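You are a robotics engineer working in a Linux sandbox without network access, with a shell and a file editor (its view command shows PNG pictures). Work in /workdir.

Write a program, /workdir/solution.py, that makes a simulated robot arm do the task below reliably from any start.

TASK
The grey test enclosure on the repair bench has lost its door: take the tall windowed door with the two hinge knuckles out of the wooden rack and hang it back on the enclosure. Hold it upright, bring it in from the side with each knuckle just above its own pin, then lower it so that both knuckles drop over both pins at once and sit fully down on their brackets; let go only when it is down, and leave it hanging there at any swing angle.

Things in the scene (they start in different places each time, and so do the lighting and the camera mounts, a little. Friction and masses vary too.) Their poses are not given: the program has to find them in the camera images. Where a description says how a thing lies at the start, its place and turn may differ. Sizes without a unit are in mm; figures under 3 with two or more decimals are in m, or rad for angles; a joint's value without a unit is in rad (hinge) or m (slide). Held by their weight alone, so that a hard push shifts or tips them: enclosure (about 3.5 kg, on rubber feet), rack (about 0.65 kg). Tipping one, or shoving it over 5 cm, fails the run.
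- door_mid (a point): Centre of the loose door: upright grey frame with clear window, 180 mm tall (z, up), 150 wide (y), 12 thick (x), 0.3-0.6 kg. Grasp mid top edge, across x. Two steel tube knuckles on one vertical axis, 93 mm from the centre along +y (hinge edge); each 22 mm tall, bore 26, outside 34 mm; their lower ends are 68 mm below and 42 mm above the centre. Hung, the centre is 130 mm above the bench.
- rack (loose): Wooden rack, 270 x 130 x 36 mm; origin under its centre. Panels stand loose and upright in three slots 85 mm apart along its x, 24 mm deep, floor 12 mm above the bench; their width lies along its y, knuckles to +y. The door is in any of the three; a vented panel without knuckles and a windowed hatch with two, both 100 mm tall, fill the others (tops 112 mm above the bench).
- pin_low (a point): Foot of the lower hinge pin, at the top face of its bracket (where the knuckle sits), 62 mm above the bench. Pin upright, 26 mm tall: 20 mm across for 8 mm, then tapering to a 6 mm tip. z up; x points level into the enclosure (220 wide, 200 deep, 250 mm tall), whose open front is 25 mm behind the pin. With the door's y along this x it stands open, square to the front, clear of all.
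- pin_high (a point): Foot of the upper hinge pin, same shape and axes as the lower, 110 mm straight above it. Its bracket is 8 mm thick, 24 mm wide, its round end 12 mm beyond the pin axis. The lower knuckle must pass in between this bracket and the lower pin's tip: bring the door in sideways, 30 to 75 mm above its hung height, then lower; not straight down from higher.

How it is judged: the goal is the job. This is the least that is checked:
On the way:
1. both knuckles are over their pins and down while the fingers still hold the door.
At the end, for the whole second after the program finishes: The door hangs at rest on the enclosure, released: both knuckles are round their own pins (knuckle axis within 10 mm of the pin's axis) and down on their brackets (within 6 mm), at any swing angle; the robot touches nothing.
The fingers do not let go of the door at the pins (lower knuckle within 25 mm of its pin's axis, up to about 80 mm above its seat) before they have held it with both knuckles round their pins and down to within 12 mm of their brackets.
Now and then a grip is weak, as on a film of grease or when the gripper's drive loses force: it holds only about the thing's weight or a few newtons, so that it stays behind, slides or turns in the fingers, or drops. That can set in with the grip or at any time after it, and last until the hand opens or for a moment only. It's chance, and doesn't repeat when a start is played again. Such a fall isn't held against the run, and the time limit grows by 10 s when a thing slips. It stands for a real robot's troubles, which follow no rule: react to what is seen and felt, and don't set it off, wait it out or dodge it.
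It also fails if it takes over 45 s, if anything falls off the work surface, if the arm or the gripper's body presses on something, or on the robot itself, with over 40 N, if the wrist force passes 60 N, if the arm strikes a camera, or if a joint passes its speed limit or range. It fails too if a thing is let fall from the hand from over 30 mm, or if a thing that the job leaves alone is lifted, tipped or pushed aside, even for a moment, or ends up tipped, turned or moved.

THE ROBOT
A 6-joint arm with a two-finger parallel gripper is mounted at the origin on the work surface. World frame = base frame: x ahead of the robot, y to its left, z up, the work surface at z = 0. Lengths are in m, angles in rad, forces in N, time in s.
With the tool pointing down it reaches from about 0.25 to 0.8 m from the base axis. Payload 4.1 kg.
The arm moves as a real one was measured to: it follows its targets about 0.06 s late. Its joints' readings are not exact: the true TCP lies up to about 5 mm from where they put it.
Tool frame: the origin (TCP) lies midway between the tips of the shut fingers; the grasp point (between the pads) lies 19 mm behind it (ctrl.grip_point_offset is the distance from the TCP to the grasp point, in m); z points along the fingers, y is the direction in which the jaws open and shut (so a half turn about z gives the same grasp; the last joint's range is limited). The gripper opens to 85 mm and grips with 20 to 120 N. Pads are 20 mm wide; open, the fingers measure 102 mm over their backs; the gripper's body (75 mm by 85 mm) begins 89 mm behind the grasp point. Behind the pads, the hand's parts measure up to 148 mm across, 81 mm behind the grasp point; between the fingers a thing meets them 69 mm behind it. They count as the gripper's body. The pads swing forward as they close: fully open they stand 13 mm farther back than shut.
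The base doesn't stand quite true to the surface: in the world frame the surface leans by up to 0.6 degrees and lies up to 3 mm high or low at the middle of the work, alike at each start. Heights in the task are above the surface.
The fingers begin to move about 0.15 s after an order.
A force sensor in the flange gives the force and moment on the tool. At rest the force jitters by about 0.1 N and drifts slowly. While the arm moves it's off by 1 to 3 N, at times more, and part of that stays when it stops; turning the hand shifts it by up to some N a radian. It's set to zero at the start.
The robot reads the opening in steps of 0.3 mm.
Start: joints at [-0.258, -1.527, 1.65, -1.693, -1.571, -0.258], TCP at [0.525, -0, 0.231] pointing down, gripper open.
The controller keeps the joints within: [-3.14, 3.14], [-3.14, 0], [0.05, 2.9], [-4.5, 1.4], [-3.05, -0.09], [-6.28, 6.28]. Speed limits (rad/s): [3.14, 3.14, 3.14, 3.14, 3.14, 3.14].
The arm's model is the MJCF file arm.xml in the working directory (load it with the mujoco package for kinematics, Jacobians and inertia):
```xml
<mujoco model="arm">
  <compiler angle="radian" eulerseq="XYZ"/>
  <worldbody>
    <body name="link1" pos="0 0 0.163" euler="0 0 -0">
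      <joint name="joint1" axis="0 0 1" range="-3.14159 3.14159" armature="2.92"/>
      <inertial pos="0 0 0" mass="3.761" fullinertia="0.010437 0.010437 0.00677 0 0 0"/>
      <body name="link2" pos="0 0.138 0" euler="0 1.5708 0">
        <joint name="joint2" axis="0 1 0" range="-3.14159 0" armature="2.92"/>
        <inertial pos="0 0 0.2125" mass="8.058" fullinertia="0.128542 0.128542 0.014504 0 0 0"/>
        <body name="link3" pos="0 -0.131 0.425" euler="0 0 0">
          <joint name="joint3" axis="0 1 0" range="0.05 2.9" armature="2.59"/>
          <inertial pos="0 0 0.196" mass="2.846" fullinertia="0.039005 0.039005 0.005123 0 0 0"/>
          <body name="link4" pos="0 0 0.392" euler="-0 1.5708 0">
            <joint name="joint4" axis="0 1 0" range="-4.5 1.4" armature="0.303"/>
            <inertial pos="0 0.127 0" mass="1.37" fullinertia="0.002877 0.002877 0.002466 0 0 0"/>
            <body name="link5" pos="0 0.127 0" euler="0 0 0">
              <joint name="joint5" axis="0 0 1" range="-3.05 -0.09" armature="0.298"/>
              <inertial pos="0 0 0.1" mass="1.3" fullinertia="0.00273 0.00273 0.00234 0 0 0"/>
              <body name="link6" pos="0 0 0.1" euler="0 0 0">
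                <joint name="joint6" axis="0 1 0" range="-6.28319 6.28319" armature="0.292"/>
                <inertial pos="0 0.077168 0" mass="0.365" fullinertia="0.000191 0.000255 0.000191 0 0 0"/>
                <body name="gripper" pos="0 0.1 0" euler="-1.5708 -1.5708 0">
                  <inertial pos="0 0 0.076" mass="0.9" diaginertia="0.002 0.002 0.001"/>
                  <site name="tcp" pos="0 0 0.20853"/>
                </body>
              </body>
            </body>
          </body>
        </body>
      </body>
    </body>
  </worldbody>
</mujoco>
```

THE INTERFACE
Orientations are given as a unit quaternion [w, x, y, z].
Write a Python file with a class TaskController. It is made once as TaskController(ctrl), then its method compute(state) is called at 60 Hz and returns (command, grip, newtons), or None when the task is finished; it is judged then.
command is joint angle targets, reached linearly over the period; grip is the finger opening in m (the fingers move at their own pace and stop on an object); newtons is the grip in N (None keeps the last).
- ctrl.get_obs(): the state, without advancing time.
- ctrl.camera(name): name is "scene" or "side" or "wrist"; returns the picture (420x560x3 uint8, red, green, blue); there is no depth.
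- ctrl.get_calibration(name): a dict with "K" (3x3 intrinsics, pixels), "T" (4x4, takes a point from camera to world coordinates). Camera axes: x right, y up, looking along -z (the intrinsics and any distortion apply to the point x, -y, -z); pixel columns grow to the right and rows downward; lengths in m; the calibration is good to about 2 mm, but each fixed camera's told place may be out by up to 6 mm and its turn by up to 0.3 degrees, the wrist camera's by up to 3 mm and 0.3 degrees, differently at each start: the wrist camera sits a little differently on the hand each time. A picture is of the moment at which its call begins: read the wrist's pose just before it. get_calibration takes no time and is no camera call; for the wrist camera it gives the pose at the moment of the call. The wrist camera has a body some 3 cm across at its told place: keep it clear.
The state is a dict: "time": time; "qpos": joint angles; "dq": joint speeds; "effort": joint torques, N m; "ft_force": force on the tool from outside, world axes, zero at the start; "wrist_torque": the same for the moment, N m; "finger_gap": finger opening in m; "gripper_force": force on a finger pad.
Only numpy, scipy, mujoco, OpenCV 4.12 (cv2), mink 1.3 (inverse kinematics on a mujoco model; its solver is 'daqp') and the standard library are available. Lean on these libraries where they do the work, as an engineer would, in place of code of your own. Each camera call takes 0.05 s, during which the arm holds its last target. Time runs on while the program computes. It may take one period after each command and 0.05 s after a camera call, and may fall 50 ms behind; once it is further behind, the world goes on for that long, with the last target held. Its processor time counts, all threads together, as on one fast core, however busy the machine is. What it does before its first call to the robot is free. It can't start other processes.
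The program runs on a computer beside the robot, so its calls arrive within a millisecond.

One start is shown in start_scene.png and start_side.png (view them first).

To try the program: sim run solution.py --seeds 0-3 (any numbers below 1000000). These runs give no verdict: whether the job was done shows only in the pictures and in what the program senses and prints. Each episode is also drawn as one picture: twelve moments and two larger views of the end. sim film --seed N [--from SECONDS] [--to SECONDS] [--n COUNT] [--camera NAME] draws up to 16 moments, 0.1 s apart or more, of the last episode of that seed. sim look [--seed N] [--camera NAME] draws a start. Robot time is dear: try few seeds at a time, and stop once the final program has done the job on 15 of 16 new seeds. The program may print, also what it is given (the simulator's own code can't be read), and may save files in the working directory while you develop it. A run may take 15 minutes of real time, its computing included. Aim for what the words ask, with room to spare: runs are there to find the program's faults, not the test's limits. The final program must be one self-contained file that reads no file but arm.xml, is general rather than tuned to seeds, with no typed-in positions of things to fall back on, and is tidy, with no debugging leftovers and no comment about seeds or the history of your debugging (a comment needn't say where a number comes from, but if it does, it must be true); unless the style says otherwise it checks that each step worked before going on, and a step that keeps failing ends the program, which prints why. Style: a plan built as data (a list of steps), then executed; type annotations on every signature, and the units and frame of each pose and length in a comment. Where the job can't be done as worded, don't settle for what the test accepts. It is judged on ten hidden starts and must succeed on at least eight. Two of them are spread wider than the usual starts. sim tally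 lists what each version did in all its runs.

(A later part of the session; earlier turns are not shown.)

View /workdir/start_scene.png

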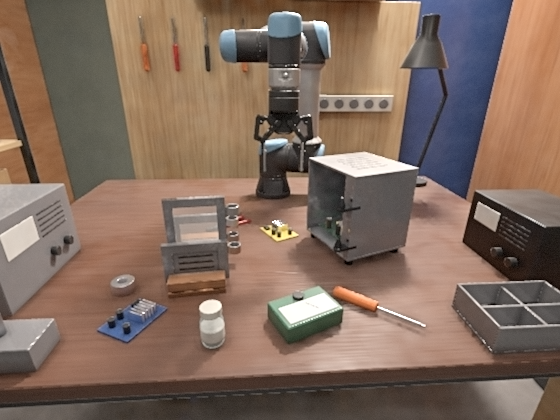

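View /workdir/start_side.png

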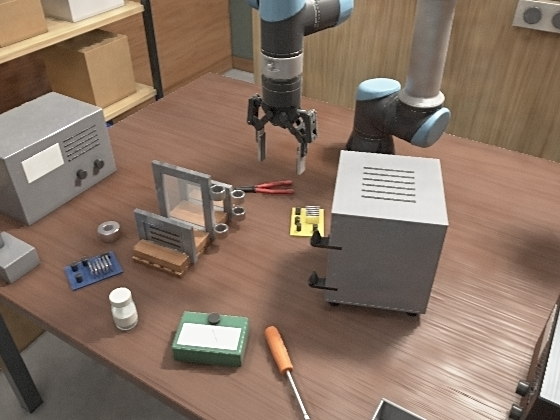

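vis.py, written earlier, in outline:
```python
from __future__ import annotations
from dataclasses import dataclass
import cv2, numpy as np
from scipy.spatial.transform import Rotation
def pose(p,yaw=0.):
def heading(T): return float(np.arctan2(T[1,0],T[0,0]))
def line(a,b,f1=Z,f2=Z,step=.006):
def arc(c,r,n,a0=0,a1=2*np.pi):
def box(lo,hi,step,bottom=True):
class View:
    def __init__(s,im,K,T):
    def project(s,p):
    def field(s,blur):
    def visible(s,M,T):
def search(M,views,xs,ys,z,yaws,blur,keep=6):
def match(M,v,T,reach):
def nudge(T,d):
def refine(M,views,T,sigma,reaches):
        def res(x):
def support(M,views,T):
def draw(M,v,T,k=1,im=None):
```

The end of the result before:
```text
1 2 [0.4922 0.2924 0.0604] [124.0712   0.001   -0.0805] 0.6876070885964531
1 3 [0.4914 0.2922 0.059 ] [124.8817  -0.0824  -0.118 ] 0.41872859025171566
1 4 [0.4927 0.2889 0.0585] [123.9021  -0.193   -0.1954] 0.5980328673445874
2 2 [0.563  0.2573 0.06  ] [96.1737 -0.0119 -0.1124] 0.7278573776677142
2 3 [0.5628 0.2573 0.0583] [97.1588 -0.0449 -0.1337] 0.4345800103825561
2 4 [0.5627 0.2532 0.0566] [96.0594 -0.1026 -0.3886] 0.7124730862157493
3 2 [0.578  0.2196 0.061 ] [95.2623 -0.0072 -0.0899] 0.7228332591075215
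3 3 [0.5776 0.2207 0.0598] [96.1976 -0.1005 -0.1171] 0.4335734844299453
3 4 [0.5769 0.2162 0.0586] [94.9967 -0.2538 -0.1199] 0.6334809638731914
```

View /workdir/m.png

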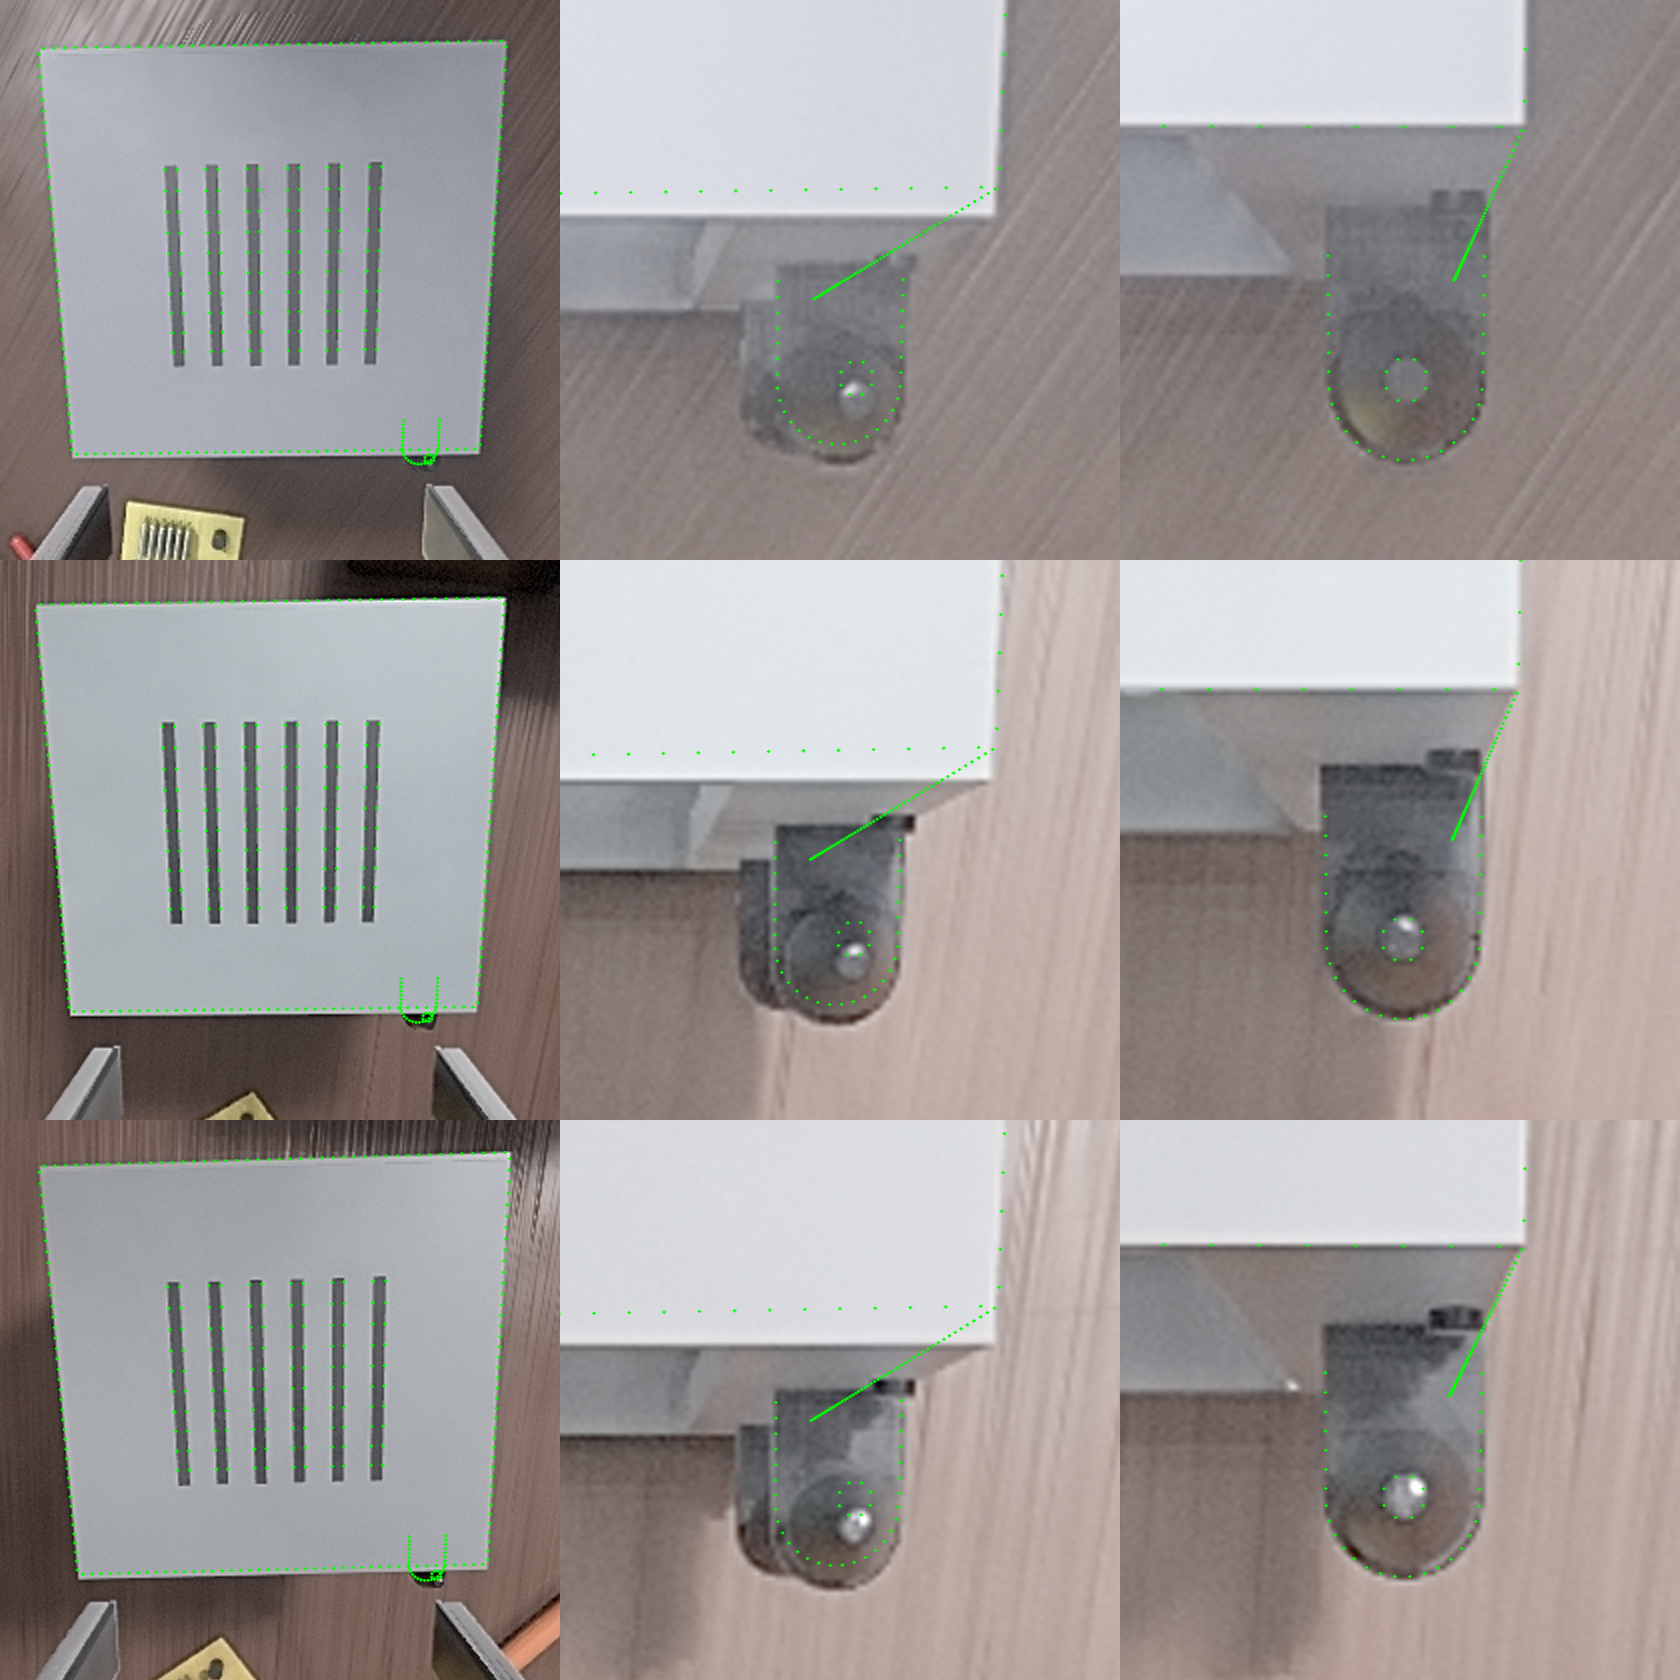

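```bash
cd /workdir; cat > t3.py <<'E'
from vis import *
import pickle
from scipy.optimize import least_squares
np.set_printoptions(precision=4,suppress=True,linewidth=150)
def groups(H=.258,back=.229):
    y0=-.012;z=H-.062
    G=dict(front=line([.025,y0,z],[.025,y0+.22,z]),back=line([back,y0,z],[back,y0+.22,z]),r=line([.025,y0,z],[back,y0,z]),l=line([.025,y0+.22,z],[back,y0+.22,z]))
    G['vl']=np.vstack([line([.075,.098+(k-2.5)*.02+.003,z],[.175,.098+(k-2.5)*.02+.003,z],step=.02) for k in range(6)])
    G['vr']=np.vstack([line([.075,.098+(k-2.5)*.02-.003,z],[.175,.098+(k-2.5)*.02-.003,z],step=.02) for k in range(6)])
    for n,x in (('v0',.075),('v1',.175)): G[n]=np.vstack([line([x,.098+(k-2.5)*.02-.002,z],[x,.098+(k-2.5)*.02+.002,z]) for k in range(6)])
    G['nose']=arc([0,0,.110],.012,16,np.pi/2,1.5*np.pi);G['bl']=line([0,.012,.11],[.02,.012,.11],step=.003);G['br']=line([0,-.012,.11],[.02,-.012,.11],step=.003)
    G['floor']=line([.025,.03,-.054],[.025,.2,-.054],step=.02)
    return G
for i in (1,2,3):
    S=pickle.load(open(f'd/c{i}.pkl','rb'))[0];V=[View(s['im'],s['K'],s['T']) for s in S]
    G=groups();M=np.vstack([v for k,v in G.items() if k!='floor']);T=S[2]['E']@pose([-.003,0,-.008])
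    for j in (2,3,4):
        T,sc=refine(M,[V[j]],T,[.01,.01,.005,.005,.005,.1],[8,5,3,2,2]);print(i,j,T[:3,3],Rotation.from_matrix(T[:3,:3]).as_euler('ZYX',degrees=True),round(sc,2),{k:round(float(np.median(match(m,V[j],T,4)[3])),2) for k,m in G.items() if len(match(m,V[j],T,4)[3])})
        if j==3 and i==1: print(match(G['front'],V[j],T,4)[3].round(2))
    T=S[6]['D'];D=door(.003)
    for j in (5,6,7,8):
        T,sc=refine(D,[V[j]],T,[.01,.01,.005,.02,.02,.1],[5,3,2,2]);print(' D',j,T[:3,3],Rotation.from_matrix(T[:3,:3]).as_euler('ZYX',degrees=True),round(sc,2))
    T=S[9]['tcp']@np.linalg.inv(S[8]['tcp'])@T
    T,sc=refine(D,[V[9]],T,[.01,.01,.005,.02,.02,.1],[5,3,2,2]);print(' H',T[:3,3],Rotation.from_matrix(T[:3,:3]).as_euler('ZYX',degrees=True),round(sc,2),(np.linalg.inv(S[9]['tcp'])@T)[:3,3])
    cv2.imwrite(f'h{i}.png',draw(D,V[9],T,4)[100:1100,880:1440])
cv2.imwrite('m.png',np.hstack([cv2.imread(f'h{i}.png') for i in (1,2,3)]))
E
python t3.py 2>&1 | grep -v Warn
```

View /workdir/m.png

```text
1 2 [0.4937 0.2892 0.0596] [123.8959   0.0042  -0.0278] 0.77 {'front': -0.09, 'back': 0.85, 'r': -0.24, 'l': 0.12, 'vl': 0.02, 'vr': 0.03, 'v0': -0.23, 'v1': -0.19, 'nose': 0.82, 'bl': -2.21, 'br': -1.9, 'floor': -2.58}
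1 3 [0.4929 0.2884 0.0588] [124.0951   0.0235  -0.0555] 0.72 {'front': 0.01, 'r': 0.06, 'l': -0.01, 'nose': -0.77, 'bl': -1.47, 'br': -1.64, 'floor': -1.0}
[ 0.08  0.07  0.05  0.05  0.04  0.04 -0.01  0.03 -0.03 -0.04 -0.05 -0.05 -0.05 -0.08 -0.07 -0.06 -0.1  -0.12 -0.13 -0.12 -0.15 -0.14 -0.06  0.04
  0.01  0.02  0.05  0.04  0.05  0.04  0.07  0.1   0.14  0.24  0.1  -0.12 -0.2 ]
1 4 [0.4931 0.2881 0.06  ] [124.0976   0.0592  -0.1037] 0.79 {'front': -0.01, 'r': 0.25, 'nose': -0.27, 'bl': 0.44, 'br': -0.89, 'floor': -1.99}
 D 5 [ 0.4882 -0.2347  0.0997] [21.2433 -0.1385  0.0516] 0.66
 D 6 [ 0.4887 -0.2344  0.0981] [21.3629 -0.0853 -0.0642] 0.77
 D 7 [ 0.4886 -0.2339  0.0989] [21.3639 -0.1193 -0.0594] 0.6
 D 8 [ 0.4882 -0.2342  0.0988] [22.3851 -0.5952 -0.0385] 0.46
 H [ 0.4866 -0.2345  0.2185] [21.4613 -0.41    0.0221] 0.56 [ 0.0004 -0.0017  0.0589]
2 2 [0.5632 0.2537 0.0592] [96.1616  0.0154 -0.0762] 0.84 {'front': -0.18, 'back': 0.46, 'r': -0.45, 'l': 0.09, 'vl': -0.05, 'vr': 0.18, 'v0': -0.34, 'v1': -0.21, 'nose': 0.58, 'bl': -0.21, 'br': 0.38, 'floor': -3.05}
2 3 [0.5622 0.2529 0.0581] [96.1644  0.0069 -0.0889] 0.83 {'front': -0.01, 'r': -0.0, 'l': -0.02, 'nose': -0.34, 'bl': 0.08, 'br': -1.63, 'floor': -1.56}
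2 4 [0.5618 0.2528 0.0573] [96.2124 -0.0178 -0.1191] 0.83 {'front': -0.01, 'r': 0.16, 'nose': 0.03, 'bl': 0.38, 'br': -1.39, 'floor': -2.29}
 D 5 [ 0.556  -0.2249  0.1025] [-15.2531  -0.17     0.299 ] 0.71
 D 6 [ 0.5548 -0.2246  0.1027] [-15.2753  -0.2517  -0.0139] 0.8
 D 7 [ 0.5543 -0.2243  0.1016] [-15.2283  -0.2423   0.0931] 0.69
 D 8 [ 0.555  -0.2244  0.0996] [-15.3542  -0.138    0.1712] 0.63
 H [ 0.5548 -0.2243  0.2187] [-15.373   -0.1572   0.1514] 0.62 [0.0002 0.0006 0.0603]
3 2 [0.5782 0.2162 0.0602] [95.2699  0.022  -0.0577] 0.83 {'front': -0.2, 'back': 0.45, 'r': -0.43, 'l': 0.12, 'vl': -0.03, 'vr': 0.16, 'v0': -0.27, 'v1': -0.56, 'nose': 0.46, 'bl': -1.88, 'br': 1.47, 'floor': -2.62}
3 3 [0.5772 0.2153 0.0598] [95.2774  0.0093 -0.0642] 0.84 {'front': 0.01, 'r': 0.07, 'l': -0.02, 'nose': -0.34, 'bl': 0.31, 'br': -1.53, 'floor': -1.52}
3 4 [0.5773 0.2153 0.0602] [95.3201  0.0091 -0.1029] 0.87 {'front': -0.0, 'r': 0.37, 'nose': -0.05, 'bl': 0.43, 'br': -0.51, 'floor': -2.02}
 D 5 [ 0.4059 -0.1995  0.1031] [-20.6903  -0.1874   0.0719] 0.69
 D 6 [ 0.4063 -0.1978  0.1025] [-20.6449  -0.0429  -0.0276] 0.75
 D 7 [ 0.4064 -0.1978  0.1018] [-20.6443  -0.2037   0.0213] 0.63
 D 8 [ 0.4065 -0.1979  0.1015] [-20.6153  -0.1083   0.0277] 0.55
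 H [ 0.4059 -0.1975  0.2194] [-20.8767   0.0298   0.0108] 0.56 [ 0.     -0.0002  0.0584]
```

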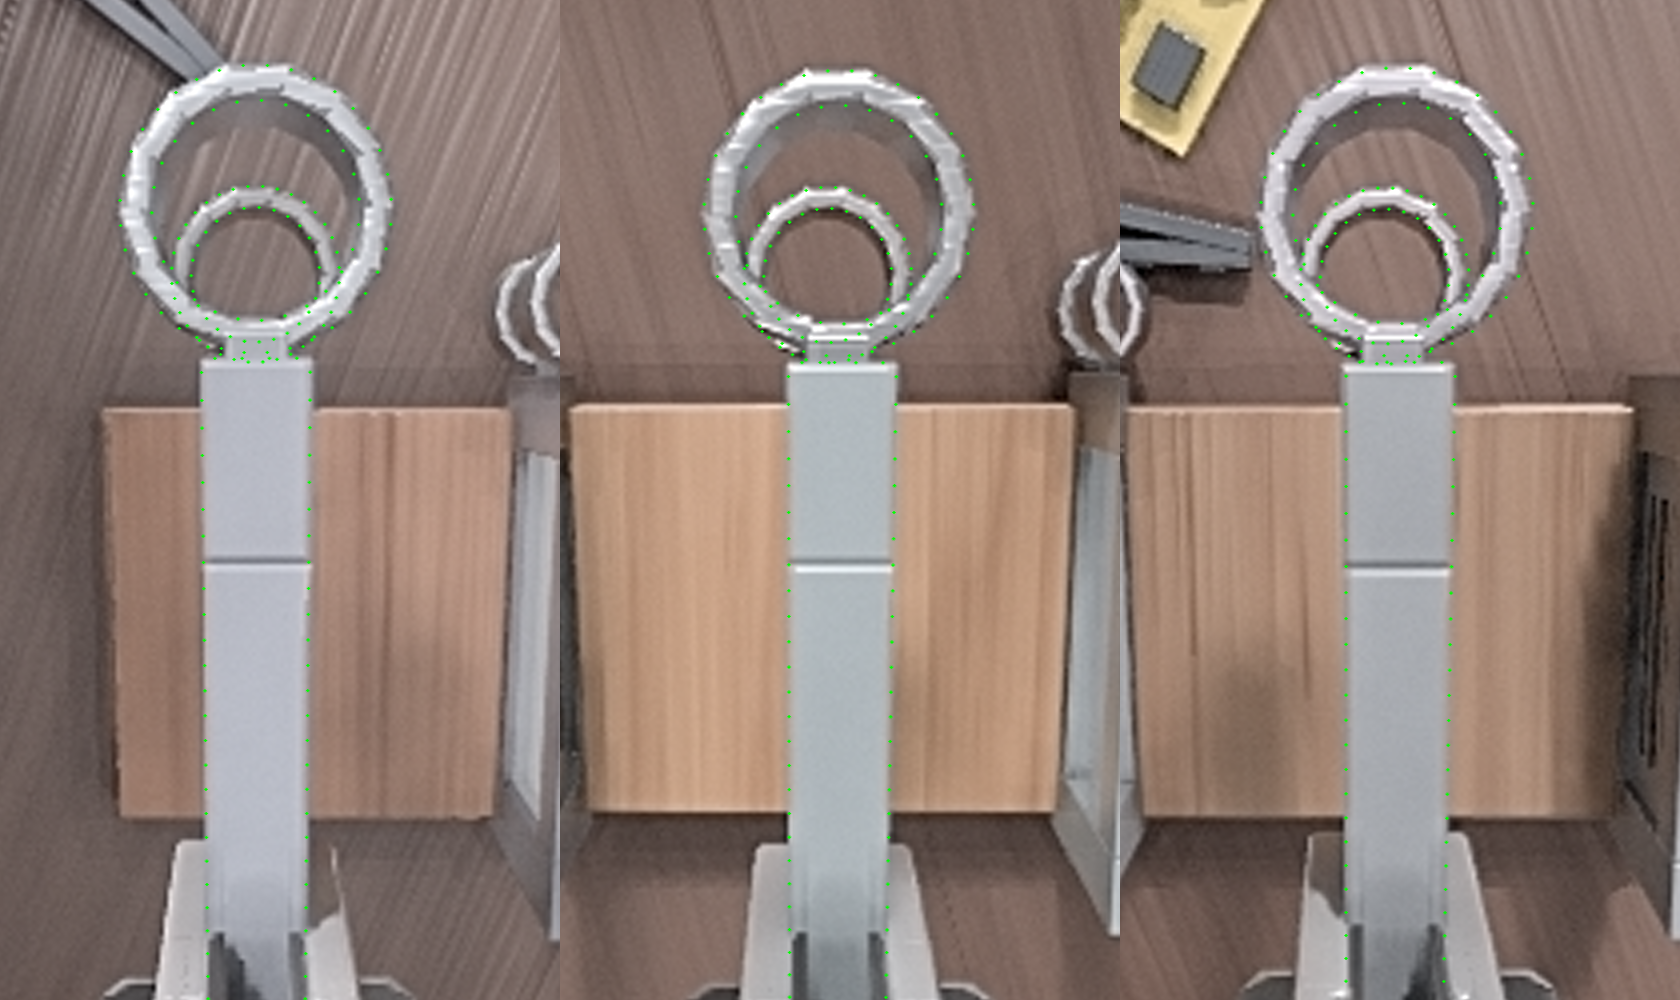

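```bash
cd /workdir; cat > solution.py <<'E'
"""Take the windowed door out of its rack and hang it on the enclosure's hinge pins.

Things are found by fitting edge models to the pictures: roughly with the fixed cameras, then
closely with the wrist camera. The pins and the held door are measured by that one camera in
nearly the same arm pose, so its mounting error and the arm's own error largely cancel.

Units are m, rad, s and N. A pose is a 4x4 matrix from the named frame to the world frame,
unless its comment names another parent. Frames:
  world  robot base, z up, bench at z = 0
  tool   origin at the TCP, z along the fingers, jaws along y, wrist camera on the +x side
  door   origin at its centre, x through its thickness, y to the hinge edge, z up
  box    the enclosure: origin on the bench under its middle, x from front to back, z up
  pin    foot of the lower hinge pin, axes as the box
"""
from __future__ import annotations

from dataclasses import dataclass
from typing import Any, Callable, Iterator, Sequence

import cv2
import mink
import mujoco
import numpy as np
from scipy.spatial.transform import Rotation

Array = np.ndarray
Vector = Sequence[float] | Array
Motion = Iterator[None]  # yields once per control period

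cv2.setNumThreads(1)
X, Y, Z = np.eye(3)
PERIOD = 1 / 60  # s


# ---------------------------------------------------------------- poses

def pose(position: Vector = (0, 0, 0), turn: Vector = (0, 0, 0)) -> Array:
    """Pose from a position (m) and a rotation vector (rad), both in the parent frame."""
    result = np.eye(4)
    result[:3, :3] = Rotation.from_rotvec(turn).as_matrix()
    result[:3, 3] = position
    return result


def pointing_down(position: Vector, yaw: float = 0.0) -> Array:
    """Tool pose with the TCP at position (m) and tool x at yaw (rad), in the parent frame."""
    return pose(position, yaw * Z) @ pose(turn=np.pi * X)


def raised(frame: Array, height: float) -> Array:
    """The pose moved up along world z by height (m)."""
    return pose(height * Z) @ frame


def transform(frame: Array, points: Array) -> Array:
    """Points (m) of a frame, expressed in its parent."""
    return points @ frame[:3, :3].T + frame[:3, 3]


def heading(frame: Array) -> float:
    """Angle (rad) of the frame's x axis about its parent's z."""
    return float(np.arctan2(frame[1, 0], frame[0, 0]))


def turn_between(start: Array, end: Array) -> Array:
    """Rotation vector (rad, parent frame) that takes one pose's axes to the other's."""
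    return Rotation.from_matrix(end[:3, :3] @ start[:3, :3].T).as_rotvec()


def grid(xs: Vector, ys: Vector, zs: Vector) -> Array:
    """All combinations of the coordinates (m), as rows of points."""
    return np.stack(np.meshgrid(xs, ys, zs), -1).reshape(-1, 3)


def spread(half: float, step: float) -> Array:
    """Values from -half to +half, step apart."""
    return np.arange(-half, half + step / 2, step)


# ---------------------------------------------------------------- geometry of the things

DOOR_HALF = np.array([0.006, 0.075, 0.090])  # m, door frame
WINDOW_HALF = np.array([0.006, 0.053, 0.068])  # m, door frame
KNUCKLE_FEET = np.array([[0, 0.093, -0.068], [0, 0.093, 0.042]])  # m, door frame
KNUCKLE_HEIGHT = 0.022  # m
KNUCKLE_RADII = (0.013, 0.017)  # m, bore and outside
RACKED_HEIGHT = 0.102  # m, door centre above the bench when it stands in a slot

SHELL_LOW = np.array([-0.100, -0.110, 0.008])  # m, box frame
SHELL_HIGH = np.array([0.104, 0.110, 0.258])  # m, box frame, back wall included
VENT_CENTRES = spread(0.05, 0.02)  # m, box y of the slits in the top
VENT_HALF = (0.050, 0.003)  # m, box x and y
PIN_IN_BOX = pose((-0.125, -0.098, 0.062))  # pin pose, box frame
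PIN_FEET = np.array([[0, 0, 0], [0, 0, 0.110]])  # m, pin frame
BRACKET_RADIUS = 0.012  # m
HUNG = pose((-0.093, 0, 0.068), -np.pi / 2 * Z)  # door pose when hung square, pin frame

# ---------------------------------------------------------------- choices of the plan

REACH_X = (0.22, 0.86)  # m, world: extent of the searches
REACH_Y = (-0.56, 0.62)  # m, world
TRAVEL_HEIGHT = 0.38  # m, world z of the TCP when the empty hand crosses the bench
BOX_VIEW = pointing_down((-0.06, 0, 0.43))  # tool pose, box frame
PIN_VIEW = pointing_down((-0.08, 0.03, 0.23))  # tool pose, pin frame
DOOR_VIEW = pointing_down((0, 0, 0.15), np.pi / 2)  # tool pose, door frame
GRASP = pointing_down((0, 0, 0.054), np.pi / 2)  # tool pose, door frame
TEST_LIFT = 0.014  # m, leaves the door's foot inside its slot
CLEAR_LIFT = 0.118  # m, takes the door's foot above the other panels
STAND_OFF = 0.042  # m, along pin -x: knuckles clear of the brackets' ends
ENTRY_HEIGHT = 0.046  # m, above the hung height: knuckles pass between pin tip and bracket
OPENING = 0.050  # m, finger gap beside the door
GRIP_FORCE = 100.0  # N
EMPTY_GAP = 0.003  # m, a smaller finger gap means that nothing is held
BUMP_FORCE = 18.0  # N, change of wrist force that stops any move
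SEAT_FORCE = 5.0  # N, rise of upward force that means the door has landed
GOOD_FIT = 0.5  # share of a model's edges that the wrist picture must confirm
MAX_FAILURES = 3  # of any one step


# ---------------------------------------------------------------- edge models
# A model has one row per edge sample, in the thing's own frame: position (m), tangent,
# and the normals of the two faces that meet there.

def line(start: Vector, end: Vector, step: float, faces: tuple[Array, Array] = (Z, Z)) -> Array:
    """Samples of a straight edge, about step (m) apart."""
    span = np.subtract(end, start)
    length = np.linalg.norm(span)
    count = max(1, round(length / step))
    points = start + np.outer((np.arange(count) + 0.5) / count, span)
    return np.hstack([points, np.tile(np.r_[span / length, faces[0], faces[1]], (count, 1))])


def arc(centre: Vector, radius: float, step: float, sweep: float = 2 * np.pi) -> Array:
    """Samples of a level arc (m) on an upward face; the sweep (rad) is centred on -x."""
    count = max(3, round(sweep * radius / step))
    angle = np.pi + sweep * ((np.arange(count) + 0.5) / count - 0.5)
    outward = np.c_[np.cos(angle), np.sin(angle), np.zeros(count)]
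    return np.hstack([centre + radius * outward, np.cross(Z, outward),
                      np.tile(np.r_[Z, Z], (count, 1))])


def cuboid(low: Array, high: Array, step: float) -> Array:
    """Samples of the twelve edges of the block between two corners (m)."""
    corners, axes, edges = np.array([low, high]), np.eye(3), []
    for i, j, k in ((0, 1, 2), (1, 2, 0), (2, 0, 1)):
        for a, b in np.ndindex(2, 2):
            ends = corners.copy()
            ends[:, j], ends[:, k] = corners[a, j], corners[b, k]
            faces = ((2 * a - 1) * axes[j], (2 * b - 1) * axes[k])
            edges.append(line(ends[0], ends[1], step, faces))
    return np.vstack(edges)


def door_model(step: float) -> Array:
    """The door's outline, window and knuckle rims, without the foot that the rack hides."""
    edges = [cuboid(-DOOR_HALF, DOOR_HALF, step)]
    for side in (-1, 1):
        corners = WINDOW_HALF * [(side, -1, -1), (side, -1, 1), (side, 1, 1), (side, 1, -1)]
        edges += [line(a, b, step, (side * X, side * X)) for a, b in zip(corners, corners[1:])]
    edges += [arc(foot + KNUCKLE_HEIGHT * Z, radius, step)
              for foot in KNUCKLE_FEET for radius in KNUCKLE_RADII]
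    model = np.vstack(edges)
    return model[model[:, 2] > -WINDOW_HALF[2]]


def vents_model(step: float) -> Array:
    """The long sides of the slits in the enclosure's top."""
    (half_x, half_y), top = VENT_HALF, SHELL_HIGH[2]
    return np.vstack([line((-half_x, y, top), (half_x, y, top), step)
                      for y in np.r_[VENT_CENTRES - half_y, VENT_CENTRES + half_y]])


SHELL_SKETCH = cuboid(SHELL_LOW, SHELL_HIGH, 0.04)
SHELL = cuboid(SHELL_LOW, SHELL_HIGH, 0.006)
LID = SHELL[SHELL[:, 2] > SHELL_HIGH[2] - 1e-6]
VENTED_LID = np.vstack([LID, vents_model(0.015)])
BRACKET = arc(transform(PIN_IN_BOX, PIN_FEET[1]), BRACKET_RADIUS, 0.002, np.pi)
DOOR_SKETCH = door_model(0.03)
DOOR = door_model(0.004)
HELD_DOOR = DOOR[(DOOR[:, 1] > 0.01)  # the part that the fingers leave in view
                 & ((DOOR[:, 2] > KNUCKLE_FEET[1, 2]) | (DOOR[:, 1] > KNUCKLE_FEET[0, 1] - 0.005))]

# How far a fit may stray from its guess: x, y, z (m) and turns about them (rad), own frame.
STANDING = np.array([0.02, 0.02, 0.004, 0.004, 0.004, 0.1])
LEANING = np.array([0.02, 0.02, 0.004, 0.02, 0.02, 0.1])
PINCHED = np.array([0.003, 0.01, 0.01, 0.1, 0.01, 0.01])


# ---------------------------------------------------------------- vision

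class View:
    """One picture with its calibration."""

    CONTRAST = 0.025  # gradient, per pixel, at which an edge counts half
    CHANNELS = np.array([[1 / 3, 1 / 3, 1 / 3], [1.5, 0, -1.5], [1, -1, 0]], np.float32)

    def __init__(self, picture: Array, calibration: dict[str, Array]) -> None:
        self.eye = calibration["T"][:3, 3]  # m, world
        self.matrix = calibration["K"] @ np.diag([1, -1, -1]) @ np.linalg.inv(calibration["T"])[:3]
        smooth = cv2.GaussianBlur(np.sqrt(picture.astype(np.float32) / 255), (0, 0), 0.8)
        self.image = cv2.transform(smooth, self.CHANNELS)  # brightness and two colour contrasts

    def project(self, points: Array) -> Array:
        """Pixels of world points (m)."""
        rays = transform(self.matrix, points)
        return rays[:, :2] / rays[:, 2:]

    def facing(self, model: Array, frame: Array) -> Array:
        """The samples of a model at a pose that have a face turned to the camera."""
        sight = (self.eye - transform(frame, model[:, :3])) @ frame[:3, :3]
        sight /= np.linalg.norm(sight, axis=1, keepdims=True)
        return model[np.maximum((sight * model[:, 6:9]).sum(1), (sight * model[:, 9:]).sum(1)) > 0.05]

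    def edge_field(self, blur: float) -> Array:
        """Cosine and sine of twice the gradient's angle, weighted by contrast; blur in pixels."""
        du = cv2.Sobel(self.image, cv2.CV_32F, 1, 0, scale=1 / 8)
        dv = cv2.Sobel(self.image, cv2.CV_32F, 0, 1, scale=1 / 8)
        total = np.ones((1, 3), np.float32)
        cos, sin = cv2.transform(du * du - dv * dv, total), cv2.transform(2 * du * dv, total)
        scale = cv2.magnitude(cos, sin) + self.CONTRAST ** 2
        return cv2.GaussianBlur(cv2.merge([cos / scale, sin / scale]), (0, 0), blur)

    def match(self, model: Array, frame: Array, reach: float) -> tuple[Array, Array, Array, Array]:
        """Look up to reach pixels to either side of each visible sample for its edge.

        Returns the samples' positions (m, own frame), the edges' pixels, normals and weights.
        """
        model = self.facing(model, frame)
        pixels = self.project(transform(frame, model[:, :3]))
        inside = ((pixels > 3) & (pixels < np.array(self.image.shape[1::-1]) - 4)).all(1)
        model, pixels = model[inside], pixels[inside]
        if not inside.any():
            return model[:, :3], pixels, pixels, np.zeros(0)
        along = self.project(transform(frame, model[:, :3] + 1e-4 * model[:, 3:6])) - pixels
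        along /= np.linalg.norm(along, axis=1, keepdims=True)
        normal = along[:, ::-1] * [1, -1]
        offsets = spread(reach + 1, 0.5)
        across = pixels[:, None] + offsets[:, None] * normal[:, None]
        profile = np.mean([cv2.remap(self.image, (across + k * along[:, None]).astype(np.float32), None,
                                     cv2.INTER_LINEAR, borderMode=cv2.BORDER_REPLICATE)
                           for k in (-1, 0, 1)], axis=0)
        slope = np.linalg.norm(profile[:, 2:] - profile[:, :-2], axis=2)
        before, peak, after, offsets = slope[:, :-2], slope[:, 1:-1], slope[:, 2:], offsets[2:-2]
        weight = peak ** 2 / (peak ** 2 + self.CONTRAST ** 2) * ((peak >= before) & (peak > after))
        choice = (weight * np.sqrt(peak) * np.exp(-0.5 * (offsets / reach) ** 2)).argmax(1)
        best = (np.arange(len(model)), choice)
        curvature = np.minimum((before - 2 * peak + after)[best], -1e-9)
        offset = offsets[choice] + 0.25 * np.clip((before - after)[best] / curvature, -1, 1)
        return model[:, :3], pixels + offset[:, None] * normal, normal, weight[best]

    def support(self, model: Array, frame: Array) -> float:
        """Share of the model's visible samples that lie on an edge in the picture."""
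        points, edges, _, weight = self.match(model, frame, 2)
        miss = np.linalg.norm(self.project(transform(frame, points)) - edges, axis=1)  # pixels
        return float((weight * np.exp(-0.5 * miss ** 2)).sum() / max(len(weight), len(model) / 10))

    def refine(self, model: Array, guess: Array, leeway: Array,
               reaches: Sequence[float] = (5, 3, 2, 2)) -> Array:
        """Pull a guessed pose onto the picture's edges by reweighted Gauss-Newton steps."""
        change = np.zeros(6)  # m and rad, in the guessed frame
        for reach in reaches:
            points, edges, normal, weight = self.match(model, guess @ pose(change[:3], change[3:]), reach)
            trials = change + 1e-5 * np.vstack([np.zeros(6), np.eye(6)])
            misses = np.array([((self.project(transform(guess @ pose(t[:3], t[3:]), points)) - edges)
                                * normal).sum(1) for t in trials])
            miss, jacobian, step = misses[0], (misses[1:] - misses[0]).T / 1e-5, np.zeros(6)
            for scale in np.maximum(reach / np.arange(1, 5), 0.6):
                trust = 0.3 * weight / (1 + ((miss + jacobian @ step) / scale) ** 2) ** 2
                step = -np.linalg.solve(jacobian.T @ (trust[:, None] * jacobian) + np.diag(leeway ** -2),
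                                        jacobian.T @ (trust * miss) + change / leeway ** 2)
            change += step
        return guess @ pose(change[:3], change[3:])

    def best_fit(self, model: Array, guesses: Sequence[Array], leeway: Array) -> tuple[Array, float]:
        """The best supported pose that any of the guesses refines to, and its support."""
        fits = [self.refine(model, guess, leeway) for guess in guesses]
        return max(((fit, self.support(model, fit)) for fit in fits), key=lambda entry: entry[1])


def search(model: Array, views: Sequence[View], frames: Sequence[Array], shifts: Array,
           blur: float, count: int = 1) -> list[Array]:
    """Try each of the poses at each shift (m, world); return the count best, one per pose."""
    scores = np.zeros((len(frames), len(shifts)))
    for view in views:
        field, lens = view.edge_field(blur), view.matrix[:, :3]
        moved = (shifts @ lens.T).astype(np.float32)
        for score, frame in zip(scores, frames):
            seen = view.facing(model, pose(shifts.mean(0)) @ frame)
            rays = transform(view.matrix, transform(frame, seen[:, :3])).astype(np.float32)
            tangents = (seen[:, 3:6] @ (lens @ frame[:3, :3]).T).astype(np.float32)
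            depth = moved[:, 2:] + rays[:, 2]
            u, v = (moved[:, :1] + rays[:, 0]) / depth, (moved[:, 1:2] + rays[:, 1]) / depth
            du, dv = tangents[:, 0] - u * tangents[:, 2], tangents[:, 1] - v * tangents[:, 2]
            found = cv2.remap(field, u, v, cv2.INTER_NEAREST)
            score += ((found[..., 0] * (dv * dv - du * du) - 2 * found[..., 1] * du * dv)
                      / (du * du + dv * dv + 1e-9)).mean(1)
    return [pose(shifts[scores[k].argmax()]) @ frames[k] for k in np.argsort(-scores.max(1))[:count]]


def upright(yaws: Array) -> list[Array]:
    """Poses at the world origin, turned about z by each of the yaws (rad)."""
    return [pose(turn=yaw * Z) for yaw in yaws]


# ---------------------------------------------------------------- the robot

class StepFailed(Exception):
    """A step's check did not pass."""


class DoorLost(StepFailed):
    """The door is no longer between the fingers."""


class Robot:
    """Straight-line tool moves, the gripper and the sensors."""

    SPEED = 0.32  # m/s, mean over a move
    TURN_RATE = 1.2  # rad/s, mean over a move
    ACCELERATION = 1.8  # m/s^2, peak
    JOINT_SPEED = 2.4  # rad/s, peak

    def __init__(self, ctrl: Any) -> None:
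        self.kinematics = mink.Configuration(mujoco.MjModel.from_xml_path("arm.xml"))
        self.tcp_task = mink.FrameTask("tcp", "site", position_cost=1.0, orientation_cost=1.0)
        self.ctrl = ctrl
        self.state = ctrl.get_obs()
        self.joints = np.array(self.state["qpos"])  # rad, commanded
        self.target = self.tool()  # tool pose, commanded
        self.opening = OPENING  # m, commanded
        self.force = np.zeros(3)  # N, world, smoothed

    def sense(self, state: dict[str, Any]) -> None:
        """Take in a new state."""
        self.state = state
        self.force = self.force + 0.5 * (state["ft_force"] - self.force)

    def tool(self) -> Array:
        """Tool pose according to the joints' present readings."""
        self.kinematics.update(self.ctrl.get_obs()["qpos"])
        return self.kinematics.get_transform_frame_to_world("tcp", "site").as_matrix()

    def look(self, camera: str = "wrist") -> View:
        """Take a picture."""
        calibration = self.ctrl.get_calibration(camera)
        return View(self.ctrl.camera(camera), calibration)

    def command(self, target: Array) -> None:
        """Set the joint targets for a tool pose close to the last one."""
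        self.kinematics.update(self.joints)
        self.tcp_task.set_target(mink.SE3.from_matrix(target))
        for _ in range(2):
            step = mink.solve_ik(self.kinematics, [self.tcp_task], 1.0, "daqp", damping=1e-6)
            self.kinematics.integrate_inplace(step, 1.0)
        change = self.kinematics.q - self.joints
        self.joints = self.joints + change / max(1.0, np.abs(change).max() / (self.JOINT_SPEED * PERIOD))
        self.target = target

    def wait(self, duration: float) -> Motion:
        """Hold still for duration (s)."""
        for _ in range(round(duration / PERIOD)):
            yield

    def move(self, goal: Array, speed: float = SPEED, until: Callable[[], bool] | None = None) -> Motion:
        """Minimum-jerk move to a tool pose at a mean speed (m/s), cut short once until() holds."""
        start, resting = self.target, self.force
        travel, turn = goal[:3, 3] - start[:3, 3], turn_between(start, goal)
        distance = np.linalg.norm(travel)
        duration = max(distance / speed, np.linalg.norm(turn) / self.TURN_RATE,
                       np.sqrt(5.8 * distance / self.ACCELERATION), 0.15)
        for phase in np.linspace(0, 1, round(duration / PERIOD) + 1)[1:]:
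            share = phase ** 3 * (10 - 15 * phase + 6 * phase ** 2)
            target = pose(turn=share * turn) @ start
            target[:3, 3] = start[:3, 3] + share * travel
            self.command(target)
            yield
            if self.opening == 0 and self.state["finger_gap"] < EMPTY_GAP:
                raise DoorLost("the door left the fingers")
            if until is not None and until():
                return
            if np.linalg.norm(self.force - resting) > BUMP_FORCE:
                self.command(self.tool())
                raise StepFailed("the hand bumped into something")

    def travel(self, goal: Array) -> Motion:
        """Take the empty hand to a tool pose above everything on the bench, and let it settle."""
        if np.linalg.norm(goal[:2, 3] - self.target[:2, 3]) > 0.02:
            if self.target[2, 3] < SHELL_HIGH[2] + 0.05:
                yield from self.move(raised(self.target, SHELL_HIGH[2] + 0.06 - self.target[2, 3]))
            if goal[2, 3] < SHELL_HIGH[2] + 0.03:
                yield from self.move(raised(goal, SHELL_HIGH[2] + 0.04 - goal[2, 3]))
        yield from self.move(goal)
        yield from self.wait(0.2)

    def set_fingers(self, opening: float) -> Motion:
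        """Order a finger gap (m) and wait until the fingers have stopped."""
        self.opening = opening
        yield from self.wait(0.25)
        for _ in range(20):
            gap = self.state["finger_gap"]
            yield from self.wait(0.07)
            if abs(self.state["finger_gap"] - gap) < 0.0005:
                return


# ---------------------------------------------------------------- the steps

class Job:
    """What is known about the scene, and the steps that act on it."""

    def __init__(self, robot: Robot) -> None:
        self.robot = robot
        self.box = np.eye(4)  # box pose
        self.pin = np.eye(4)  # pin pose
        self.door = np.eye(4)  # door pose, as last seen
        self.hold = np.linalg.inv(GRASP)  # door pose, tool frame
        self.picked_at = np.eye(4)  # tool pose at which the fingers closed
        self.picked_hold = self.hold  # door pose, tool frame, when the fingers closed

    def tool_for(self, door: Array) -> Array:
        """Tool pose that puts the held door at a pose."""
        return door @ np.linalg.inv(self.hold)

    def by_pins(self, back: float, up: float) -> Array:
        """Tool pose that holds the door back (m, pin -x) and up (m, pin z) from its hung pose."""
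        return self.tool_for(self.pin @ pose((-back, 0, up)) @ HUNG)

    def seat_error(self) -> tuple[float, float]:
        """The worse knuckle's distance (m) from its pin's axis, and height (m) above its bracket."""
        offsets = transform(np.linalg.inv(self.pin) @ self.door, KNUCKLE_FEET) - PIN_FEET
        return float(np.linalg.norm(offsets[:, :2], axis=1).max()), float(np.abs(offsets[:, 2]).max())

    def measure_hold(self) -> float:
        """See how the door sits in the fingers; return how far (m) it moved since the last look."""
        if self.robot.state["finger_gap"] < EMPTY_GAP:
            raise DoorLost("the fingers are empty")
        tool, view = self.robot.tool(), self.robot.look()
        expected = tool @ self.hold
        door, support = view.best_fit(HELD_DOOR, [expected], PINCHED)
        if support < GOOD_FIT + 0.15:
            turned = [tool @ pose(turn=angle * Y) @ self.hold for angle in spread(0.4, 0.025)]
            slides = grid(spread(0.015, 0.0015), [0], np.arange(-0.015, 0.04, 0.003)) @ tool[:3, :3].T
            guesses = search(HELD_DOOR, [view], turned, slides, 1.5, 3)
            door, support = view.best_fit(HELD_DOOR, [door, *guesses], PINCHED)
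        if support < GOOD_FIT:
            raise StepFailed("the door cannot be made out in the fingers")
        self.door, self.hold = door, np.linalg.inv(tool) @ door
        moved = transform(door, KNUCKLE_FEET) - transform(expected, KNUCKLE_FEET)
        return float(np.linalg.norm(moved, axis=1).max())

    def find_enclosure(self) -> Motion:
        """Find the enclosure in the fixed cameras, then confirm it from above."""
        robot = self.robot
        views = [robot.look("scene"), robot.look("side")]
        yaws = np.pi / 2 + spread(1.4, 0.08)  # its open front faces the rack's side of the bench
        places = grid(np.arange(*REACH_X, 0.01), np.arange(0, REACH_Y[1], 0.01), [0])
        rough, = search(SHELL_SKETCH, views, upright(yaws), places, 3)
        yield from robot.travel(rough @ BOX_VIEW)
        view = robot.look()
        yaws = np.pi / 2 + spread(1.4, 0.03)
        places = rough[:3, 3] + grid(spread(0.033, 0.003), spread(0.033, 0.003), [0])
        guesses = search(VENTED_LID[::2], [view], upright(yaws), places, 2, 3)
        self.box, support = view.best_fit(VENTED_LID, guesses, STANDING)
        if support < GOOD_FIT:
            raise StepFailed("the enclosure's top cannot be made out")

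    def measure_pins(self) -> Motion:
        """Measure the hinge corner from just above where the hand will hang the door."""
        yield from self.robot.travel(self.box @ PIN_IN_BOX @ PIN_VIEW)
        self.box, support = self.robot.look().best_fit(np.vstack([LID, BRACKET]), [self.box], STANDING)
        if support < GOOD_FIT:
            raise StepFailed("the hinge corner cannot be made out")
        self.pin = self.box @ PIN_IN_BOX

    def find_door(self) -> Motion:
        """Find the door in the rack with all three cameras."""
        robot = self.robot
        if robot.opening == 0:
            yield from robot.set_fingers(OPENING)
        yield from robot.travel(pointing_down((np.mean(REACH_X), REACH_Y[0] / 2.5, TRAVEL_HEIGHT), np.pi / 2))
        views = [robot.look("scene"), robot.look("side"), robot.look()]
        places = grid(np.arange(*REACH_X, 0.008), np.arange(REACH_Y[0], 0.05, 0.008), [RACKED_HEIGHT])
        self.door, = search(DOOR_SKETCH, views, upright(spread(1.2, 0.1)), places, 2.5)

    def measure_door(self) -> Motion:
        """Measure the standing door from just above it."""
        robot = self.robot
        if robot.opening == 0:
            yield from robot.set_fingers(OPENING)
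        yield from robot.travel(pose(self.door[:3, 3], heading(self.door) * Z) @ DOOR_VIEW)
        view = robot.look()
        places = self.door[:3, 3] + grid(spread(0.02, 0.002), spread(0.02, 0.002), [0])
        guesses = search(DOOR[::2], [view], upright(heading(self.door) + spread(0.21, 0.03)), places, 1.5, 3)
        self.door, support = view.best_fit(DOOR, guesses, LEANING)
        if support < GOOD_FIT:
            raise StepFailed("the door cannot be made out from above")

    def grasp(self) -> Motion:
        """Pinch the middle of the door's top edge."""
        robot = self.robot
        grasp = self.door @ GRASP
        yield from robot.move(raised(grasp, 0.05))
        yield from robot.move(grasp, 0.1)
        yield from robot.set_fingers(0.0)
        if robot.state["finger_gap"] > 3 * DOOR_HALF[0]:
            raise StepFailed("the fingers did not close on the door")
        self.hold = np.linalg.inv(GRASP)
        self.measure_hold()
        self.picked_at, self.picked_hold = robot.target, self.hold

    def lift(self) -> Motion:
        """Draw the door out of its slot; if it slides in the fingers, stand it back."""
        robot = self.robot
        for height in (TEST_LIFT, CLEAR_LIFT):
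            yield from robot.move(raised(self.picked_at, height))
            yield from robot.wait(0.07)
            if self.measure_hold() > 0.004:
                yield from self.set_down(self.tool_for(self.picked_at @ self.picked_hold))
                raise StepFailed("the door slid in the fingers")

    def set_down(self, goal: Array) -> Motion:
        """Lower the held door to a tool pose, slowly at the end, and stop when it lands."""
        robot, hanging = self.robot, self.robot.force[2]

        def landed() -> bool:
            return robot.force[2] - hanging > SEAT_FORCE

        if robot.target[2, 3] > goal[2, 3] + 0.008:
            yield from robot.move(raised(goal, 0.006), 0.07, landed)
        if not landed():
            yield from robot.move(raised(goal, -0.004), 0.02, landed)
        yield from robot.wait(0.1)

    def carry(self) -> Motion:
        """Take the door over the panels to just in front of the pins, and down to entry height."""
        height = CLEAR_LIFT + RACKED_HEIGHT - (self.pin @ HUNG)[2, 3]
        yield from self.robot.move(self.by_pins(STAND_OFF, height))
        self.measure_hold()
        yield from self.robot.move(self.by_pins(STAND_OFF, ENTRY_HEIGHT))

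    def bring_in(self) -> Motion:
        """Move the knuckles sideways until each is just above its pin."""
        for _ in range(3):
            yield from self.robot.move(self.by_pins(0, ENTRY_HEIGHT), 0.1)
            if self.measure_hold() < 0.002:
                return
        raise StepFailed("the door keeps moving in the fingers")

    def lower(self) -> Motion:
        """Lower the knuckles over the pins and see that they sit on the brackets."""
        yield from self.set_down(self.by_pins(0, 0))
        self.measure_hold()
        aside, above = self.seat_error()
        if aside > 0.007 or above > 0.004:
            raise StepFailed(f"a knuckle is {aside * 1e3:.0f} mm off its pin, {above * 1e3:.0f} mm off its seat")

    def release(self) -> Motion:
        """Let go, draw the hand away upward and see that the door hangs."""
        robot = self.robot
        yield from robot.set_fingers(OPENING)
        yield from robot.move(raised(robot.target, 0.09), 0.15)
        yield from robot.wait(0.5)
        hung = self.pin @ HUNG
        swung = [self.pin @ pose(turn=angle * Z) @ HUNG for angle in spread(0.8, 0.03)]
        view = robot.look()
        guesses = search(DOOR[::2], [view], swung, grid(spread(0.004, 0.002), spread(0.004, 0.002), [0]), 1.5, 3)
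        self.door, support = view.best_fit(DOOR, [hung, *guesses], LEANING)
        aside, above = self.seat_error()
        if support < GOOD_FIT or aside > 0.008 or above > 0.006:
            raise StepFailed("the door is not seen hanging on its pins")


@dataclass(frozen=True)
class Step:
    """One step of the plan, and the step to resume from when it fails."""

    action: Callable[[Job], Motion]
    fallback: Callable[[Job], Motion]


PLAN = [
    Step(Job.find_enclosure, fallback=Job.find_enclosure),
    Step(Job.measure_pins, fallback=Job.find_enclosure),
    Step(Job.find_door, fallback=Job.find_door),
    Step(Job.measure_door, fallback=Job.find_door),
    Step(Job.grasp, fallback=Job.measure_door),
    Step(Job.lift, fallback=Job.measure_door),
    Step(Job.carry, fallback=Job.carry),
    Step(Job.bring_in, fallback=Job.bring_in),
    Step(Job.lower, fallback=Job.bring_in),
    Step(Job.release, fallback=Job.release),
]


class TaskController:
    """Executes PLAN, one control period per call."""

    def __init__(self, ctrl: Any) -> None:
        self.robot = Robot(ctrl)
        self.job = Job(self.robot)
        self.program = self.execute(PLAN)

    def execute(self, plan: list[Step]) -> Motion:
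        """Run the steps in order, falling back on failure; give up on a step that keeps failing."""
        actions = [step.action for step in plan]
        failures = [0] * len(plan)
        index = 0
        while index < len(plan):
            step = plan[index]
            try:
                yield from step.action(self.job)
                index += 1
            except StepFailed as failure:
                print(f"{step.action.__name__} failed at {self.robot.state['time']:.1f} s: {failure}")
                failures[index] += 1
                if failures[index] >= MAX_FAILURES:
                    print(f"Giving up: {step.action.__name__} keeps failing.")
                    return
                index = actions.index(Job.find_door if isinstance(failure, DoorLost) else step.fallback)
        print("The door hangs on its pins.")

    def compute(self, state: dict[str, Any]) -> tuple[Array, float, float] | None:
        """Joint targets (rad), finger gap (m) and grip (N); None when finished."""
        self.robot.sense(state)
        try:
            next(self.program)
        except StopIteration:
            return None
        return self.robot.joints, self.robot.opening, GRIP_FORCE
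E
cat > devtail.py <<'E'

import pickle as _pk
_L=dict(shots=[],log=[],notes=[])
_look=Robot.look
def _look2(self,camera='wrist'):
    c=self.ctrl.get_calibration(camera);t=self.ctrl.get_obs()['time'];im=self.ctrl.camera(camera)
    _L['shots'].append(dict(name=camera,K=c['K'],T=c['T'],im=im,t=t,fits=[]));return View(im,c)
Robot.look=_look2
_bf=View.best_fit
def _bf2(self,m,g,l):
    r=_bf(self,m,g,l);_L['shots'][-1]['fits'].append((m,)+r);_L['notes'].append(f'{r[1]:.2f}');return r
View.best_fit=_bf2
_mh=Job.measure_hold
def _mh2(self):
    r=_mh(self);_L['notes'].append(f'[{self.robot.state["time"]:.1f}s mv{r*1e3:.1f}]');return r
Job.measure_hold=_mh2
_se=Job.seat_error
def _se2(self):
    r=_se(self);_L['notes'].append(f'SEAT({r[0]*1e3:.1f},{r[1]*1e3:.1f})');return r
Job.seat_error=_se2
_cp=TaskController.compute
def _cp2(self,st):
    _L['log'].append((st,self.robot.target.copy(),self.robot.opening))
    r=_cp(self,st)
    if r is None or st['time']>44 and len(_L['log'])%60==0:
        n=int(abs(self.robot.ctrl.get_calibration('scene')['T'][0,3])*1e6)%100000
        _L['pin']=self.job.pin;_pk.dump(_L,open(f'd/r_{n}.pkl','wb'))
        if r is None: print(n,'pin',self.job.pin[:3,3].round(3),round(np.degrees(heading(self.job.pin))),'pick',self.job.picked_at[:2,3].round(3),round(np.degrees(heading(self.job.picked_at))),' '.join(_L['notes']))
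    return r
TaskController.compute=_cp2
E
cat solution.py devtail.py > dev.py; sim run dev.py --seeds 0-2
```

```text
seed 0: ran (16.95 s, 0.35 s of it while the program computed)
  peaks (forces smoothed over 0.04 s; joint_speed as a share of its limit): {'wrist_N': 8.46, 'joint_speed': 0.49}
  printed:
    lower failed at 12.8 s: a knuckle is 2 mm off its pin, 5 mm off its seat
    lower failed at 14.2 s: a knuckle is 1 mm off its pin, 5 mm off its seat
    lower failed at 15.6 s: a knuckle is 0 mm off its pin, 5 mm off its seat
    Giving up: lower keeps failing.
    43354 pin [0.602 0.307 0.06 ] 119 pick [ 0.503 -0.178] 92 0.92 0.85 0.77 0.72 [8.7s mv1.9] 0.72 [9.0s mv0.3] 0.70 [9.7s mv0.3] 0.80 [11.0s mv2.2] 0.69 [11.9s mv1.3] 0.70 [12.8s mv2.2] SEAT(1.7,4.8) 0.68 [13.3s mv1.5] 0.70 [14.2s mv1.9] SEAT(0.7,4.8) 0.68 [14.7s mv1.9] 0.69 [15.6s mv2.0] SEAT(0.5,4.6)
seed 1: ran (17.6 s, 0.35 s of it while the program computed)
  peaks (forces smoothed over 0.04 s; joint_speed as a share of its limit): {'wrist_N': 10.61, 'joint_speed': 0.5}
  printed:
    lower failed at 12.9 s: a knuckle is 1 mm off its pin, 5 mm off its seat
    lower failed at 14.6 s: a knuckle is 1 mm off its pin, 4 mm off its seat
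    lower failed at 16.2 s: a knuckle is 1 mm off its pin, 4 mm off its seat
    Giving up: lower keeps failing.
    46054 pin [0.493 0.288 0.06 ] 124 pick [ 0.488 -0.234] 111 0.86 0.82 0.77 0.62 0.63 [8.7s mv3.3] 0.64 0.64 [9.1s mv0.4] 0.66 [9.8s mv0.5] 0.74 [11.1s mv1.5] 0.64 0.64 [12.0s mv1.1] 0.67 [12.9s mv3.0] SEAT(1.1,4.8) 0.62 0.62 [13.4s mv2.6] 0.63 0.63 [13.6s mv0.7] 0.65 [14.6s mv3.2] SEAT(1.0,4.2) 0.61 0.62 [15.1s mv3.0] 0.63 0.63 [15.3s mv0.4] 0.67 [16.2s mv3.1] SEAT(1.4,4.3)
seed 2: ran (16.7 s, 0.35 s of it while the program computed)
  peaks (forces smoothed over 0.04 s; joint_speed as a share of its limit): {'wrist_N': 9.16, 'joint_speed': 0.45}
  printed:
    lower failed at 11.9 s: a knuckle is 10 mm off its pin, 7 mm off its seat
    The door hangs on its pins.
    62628 pin [0.562 0.253 0.058] 96 pick [ 0.555 -0.225] 75 0.91 0.87 0.80 0.72 [7.9s mv3.3] 0.72 [8.3s mv1.0] 0.70 [9.0s mv0.1] 0.72 [10.1s mv0.9] 0.66 [10.9s mv0.6] 0.65 0.66 [11.9s mv11.8] SEAT(10.1,6.8) 0.61 0.67 [12.5s mv9.2] 0.65 [12.7s mv1.3] 0.65 0.66 [13.6s mv2.8] SEAT(2.6,3.9) 0.77 SEAT(3.1,3.0)
seed 0 drawn, picture: /workdir/pics/film_15_0.png
seed 1 drawn, picture: /workdir/pics/film_15_1.png
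seed 2 drawn, picture: /workdir/pics/film_15_2.png
3 run
```

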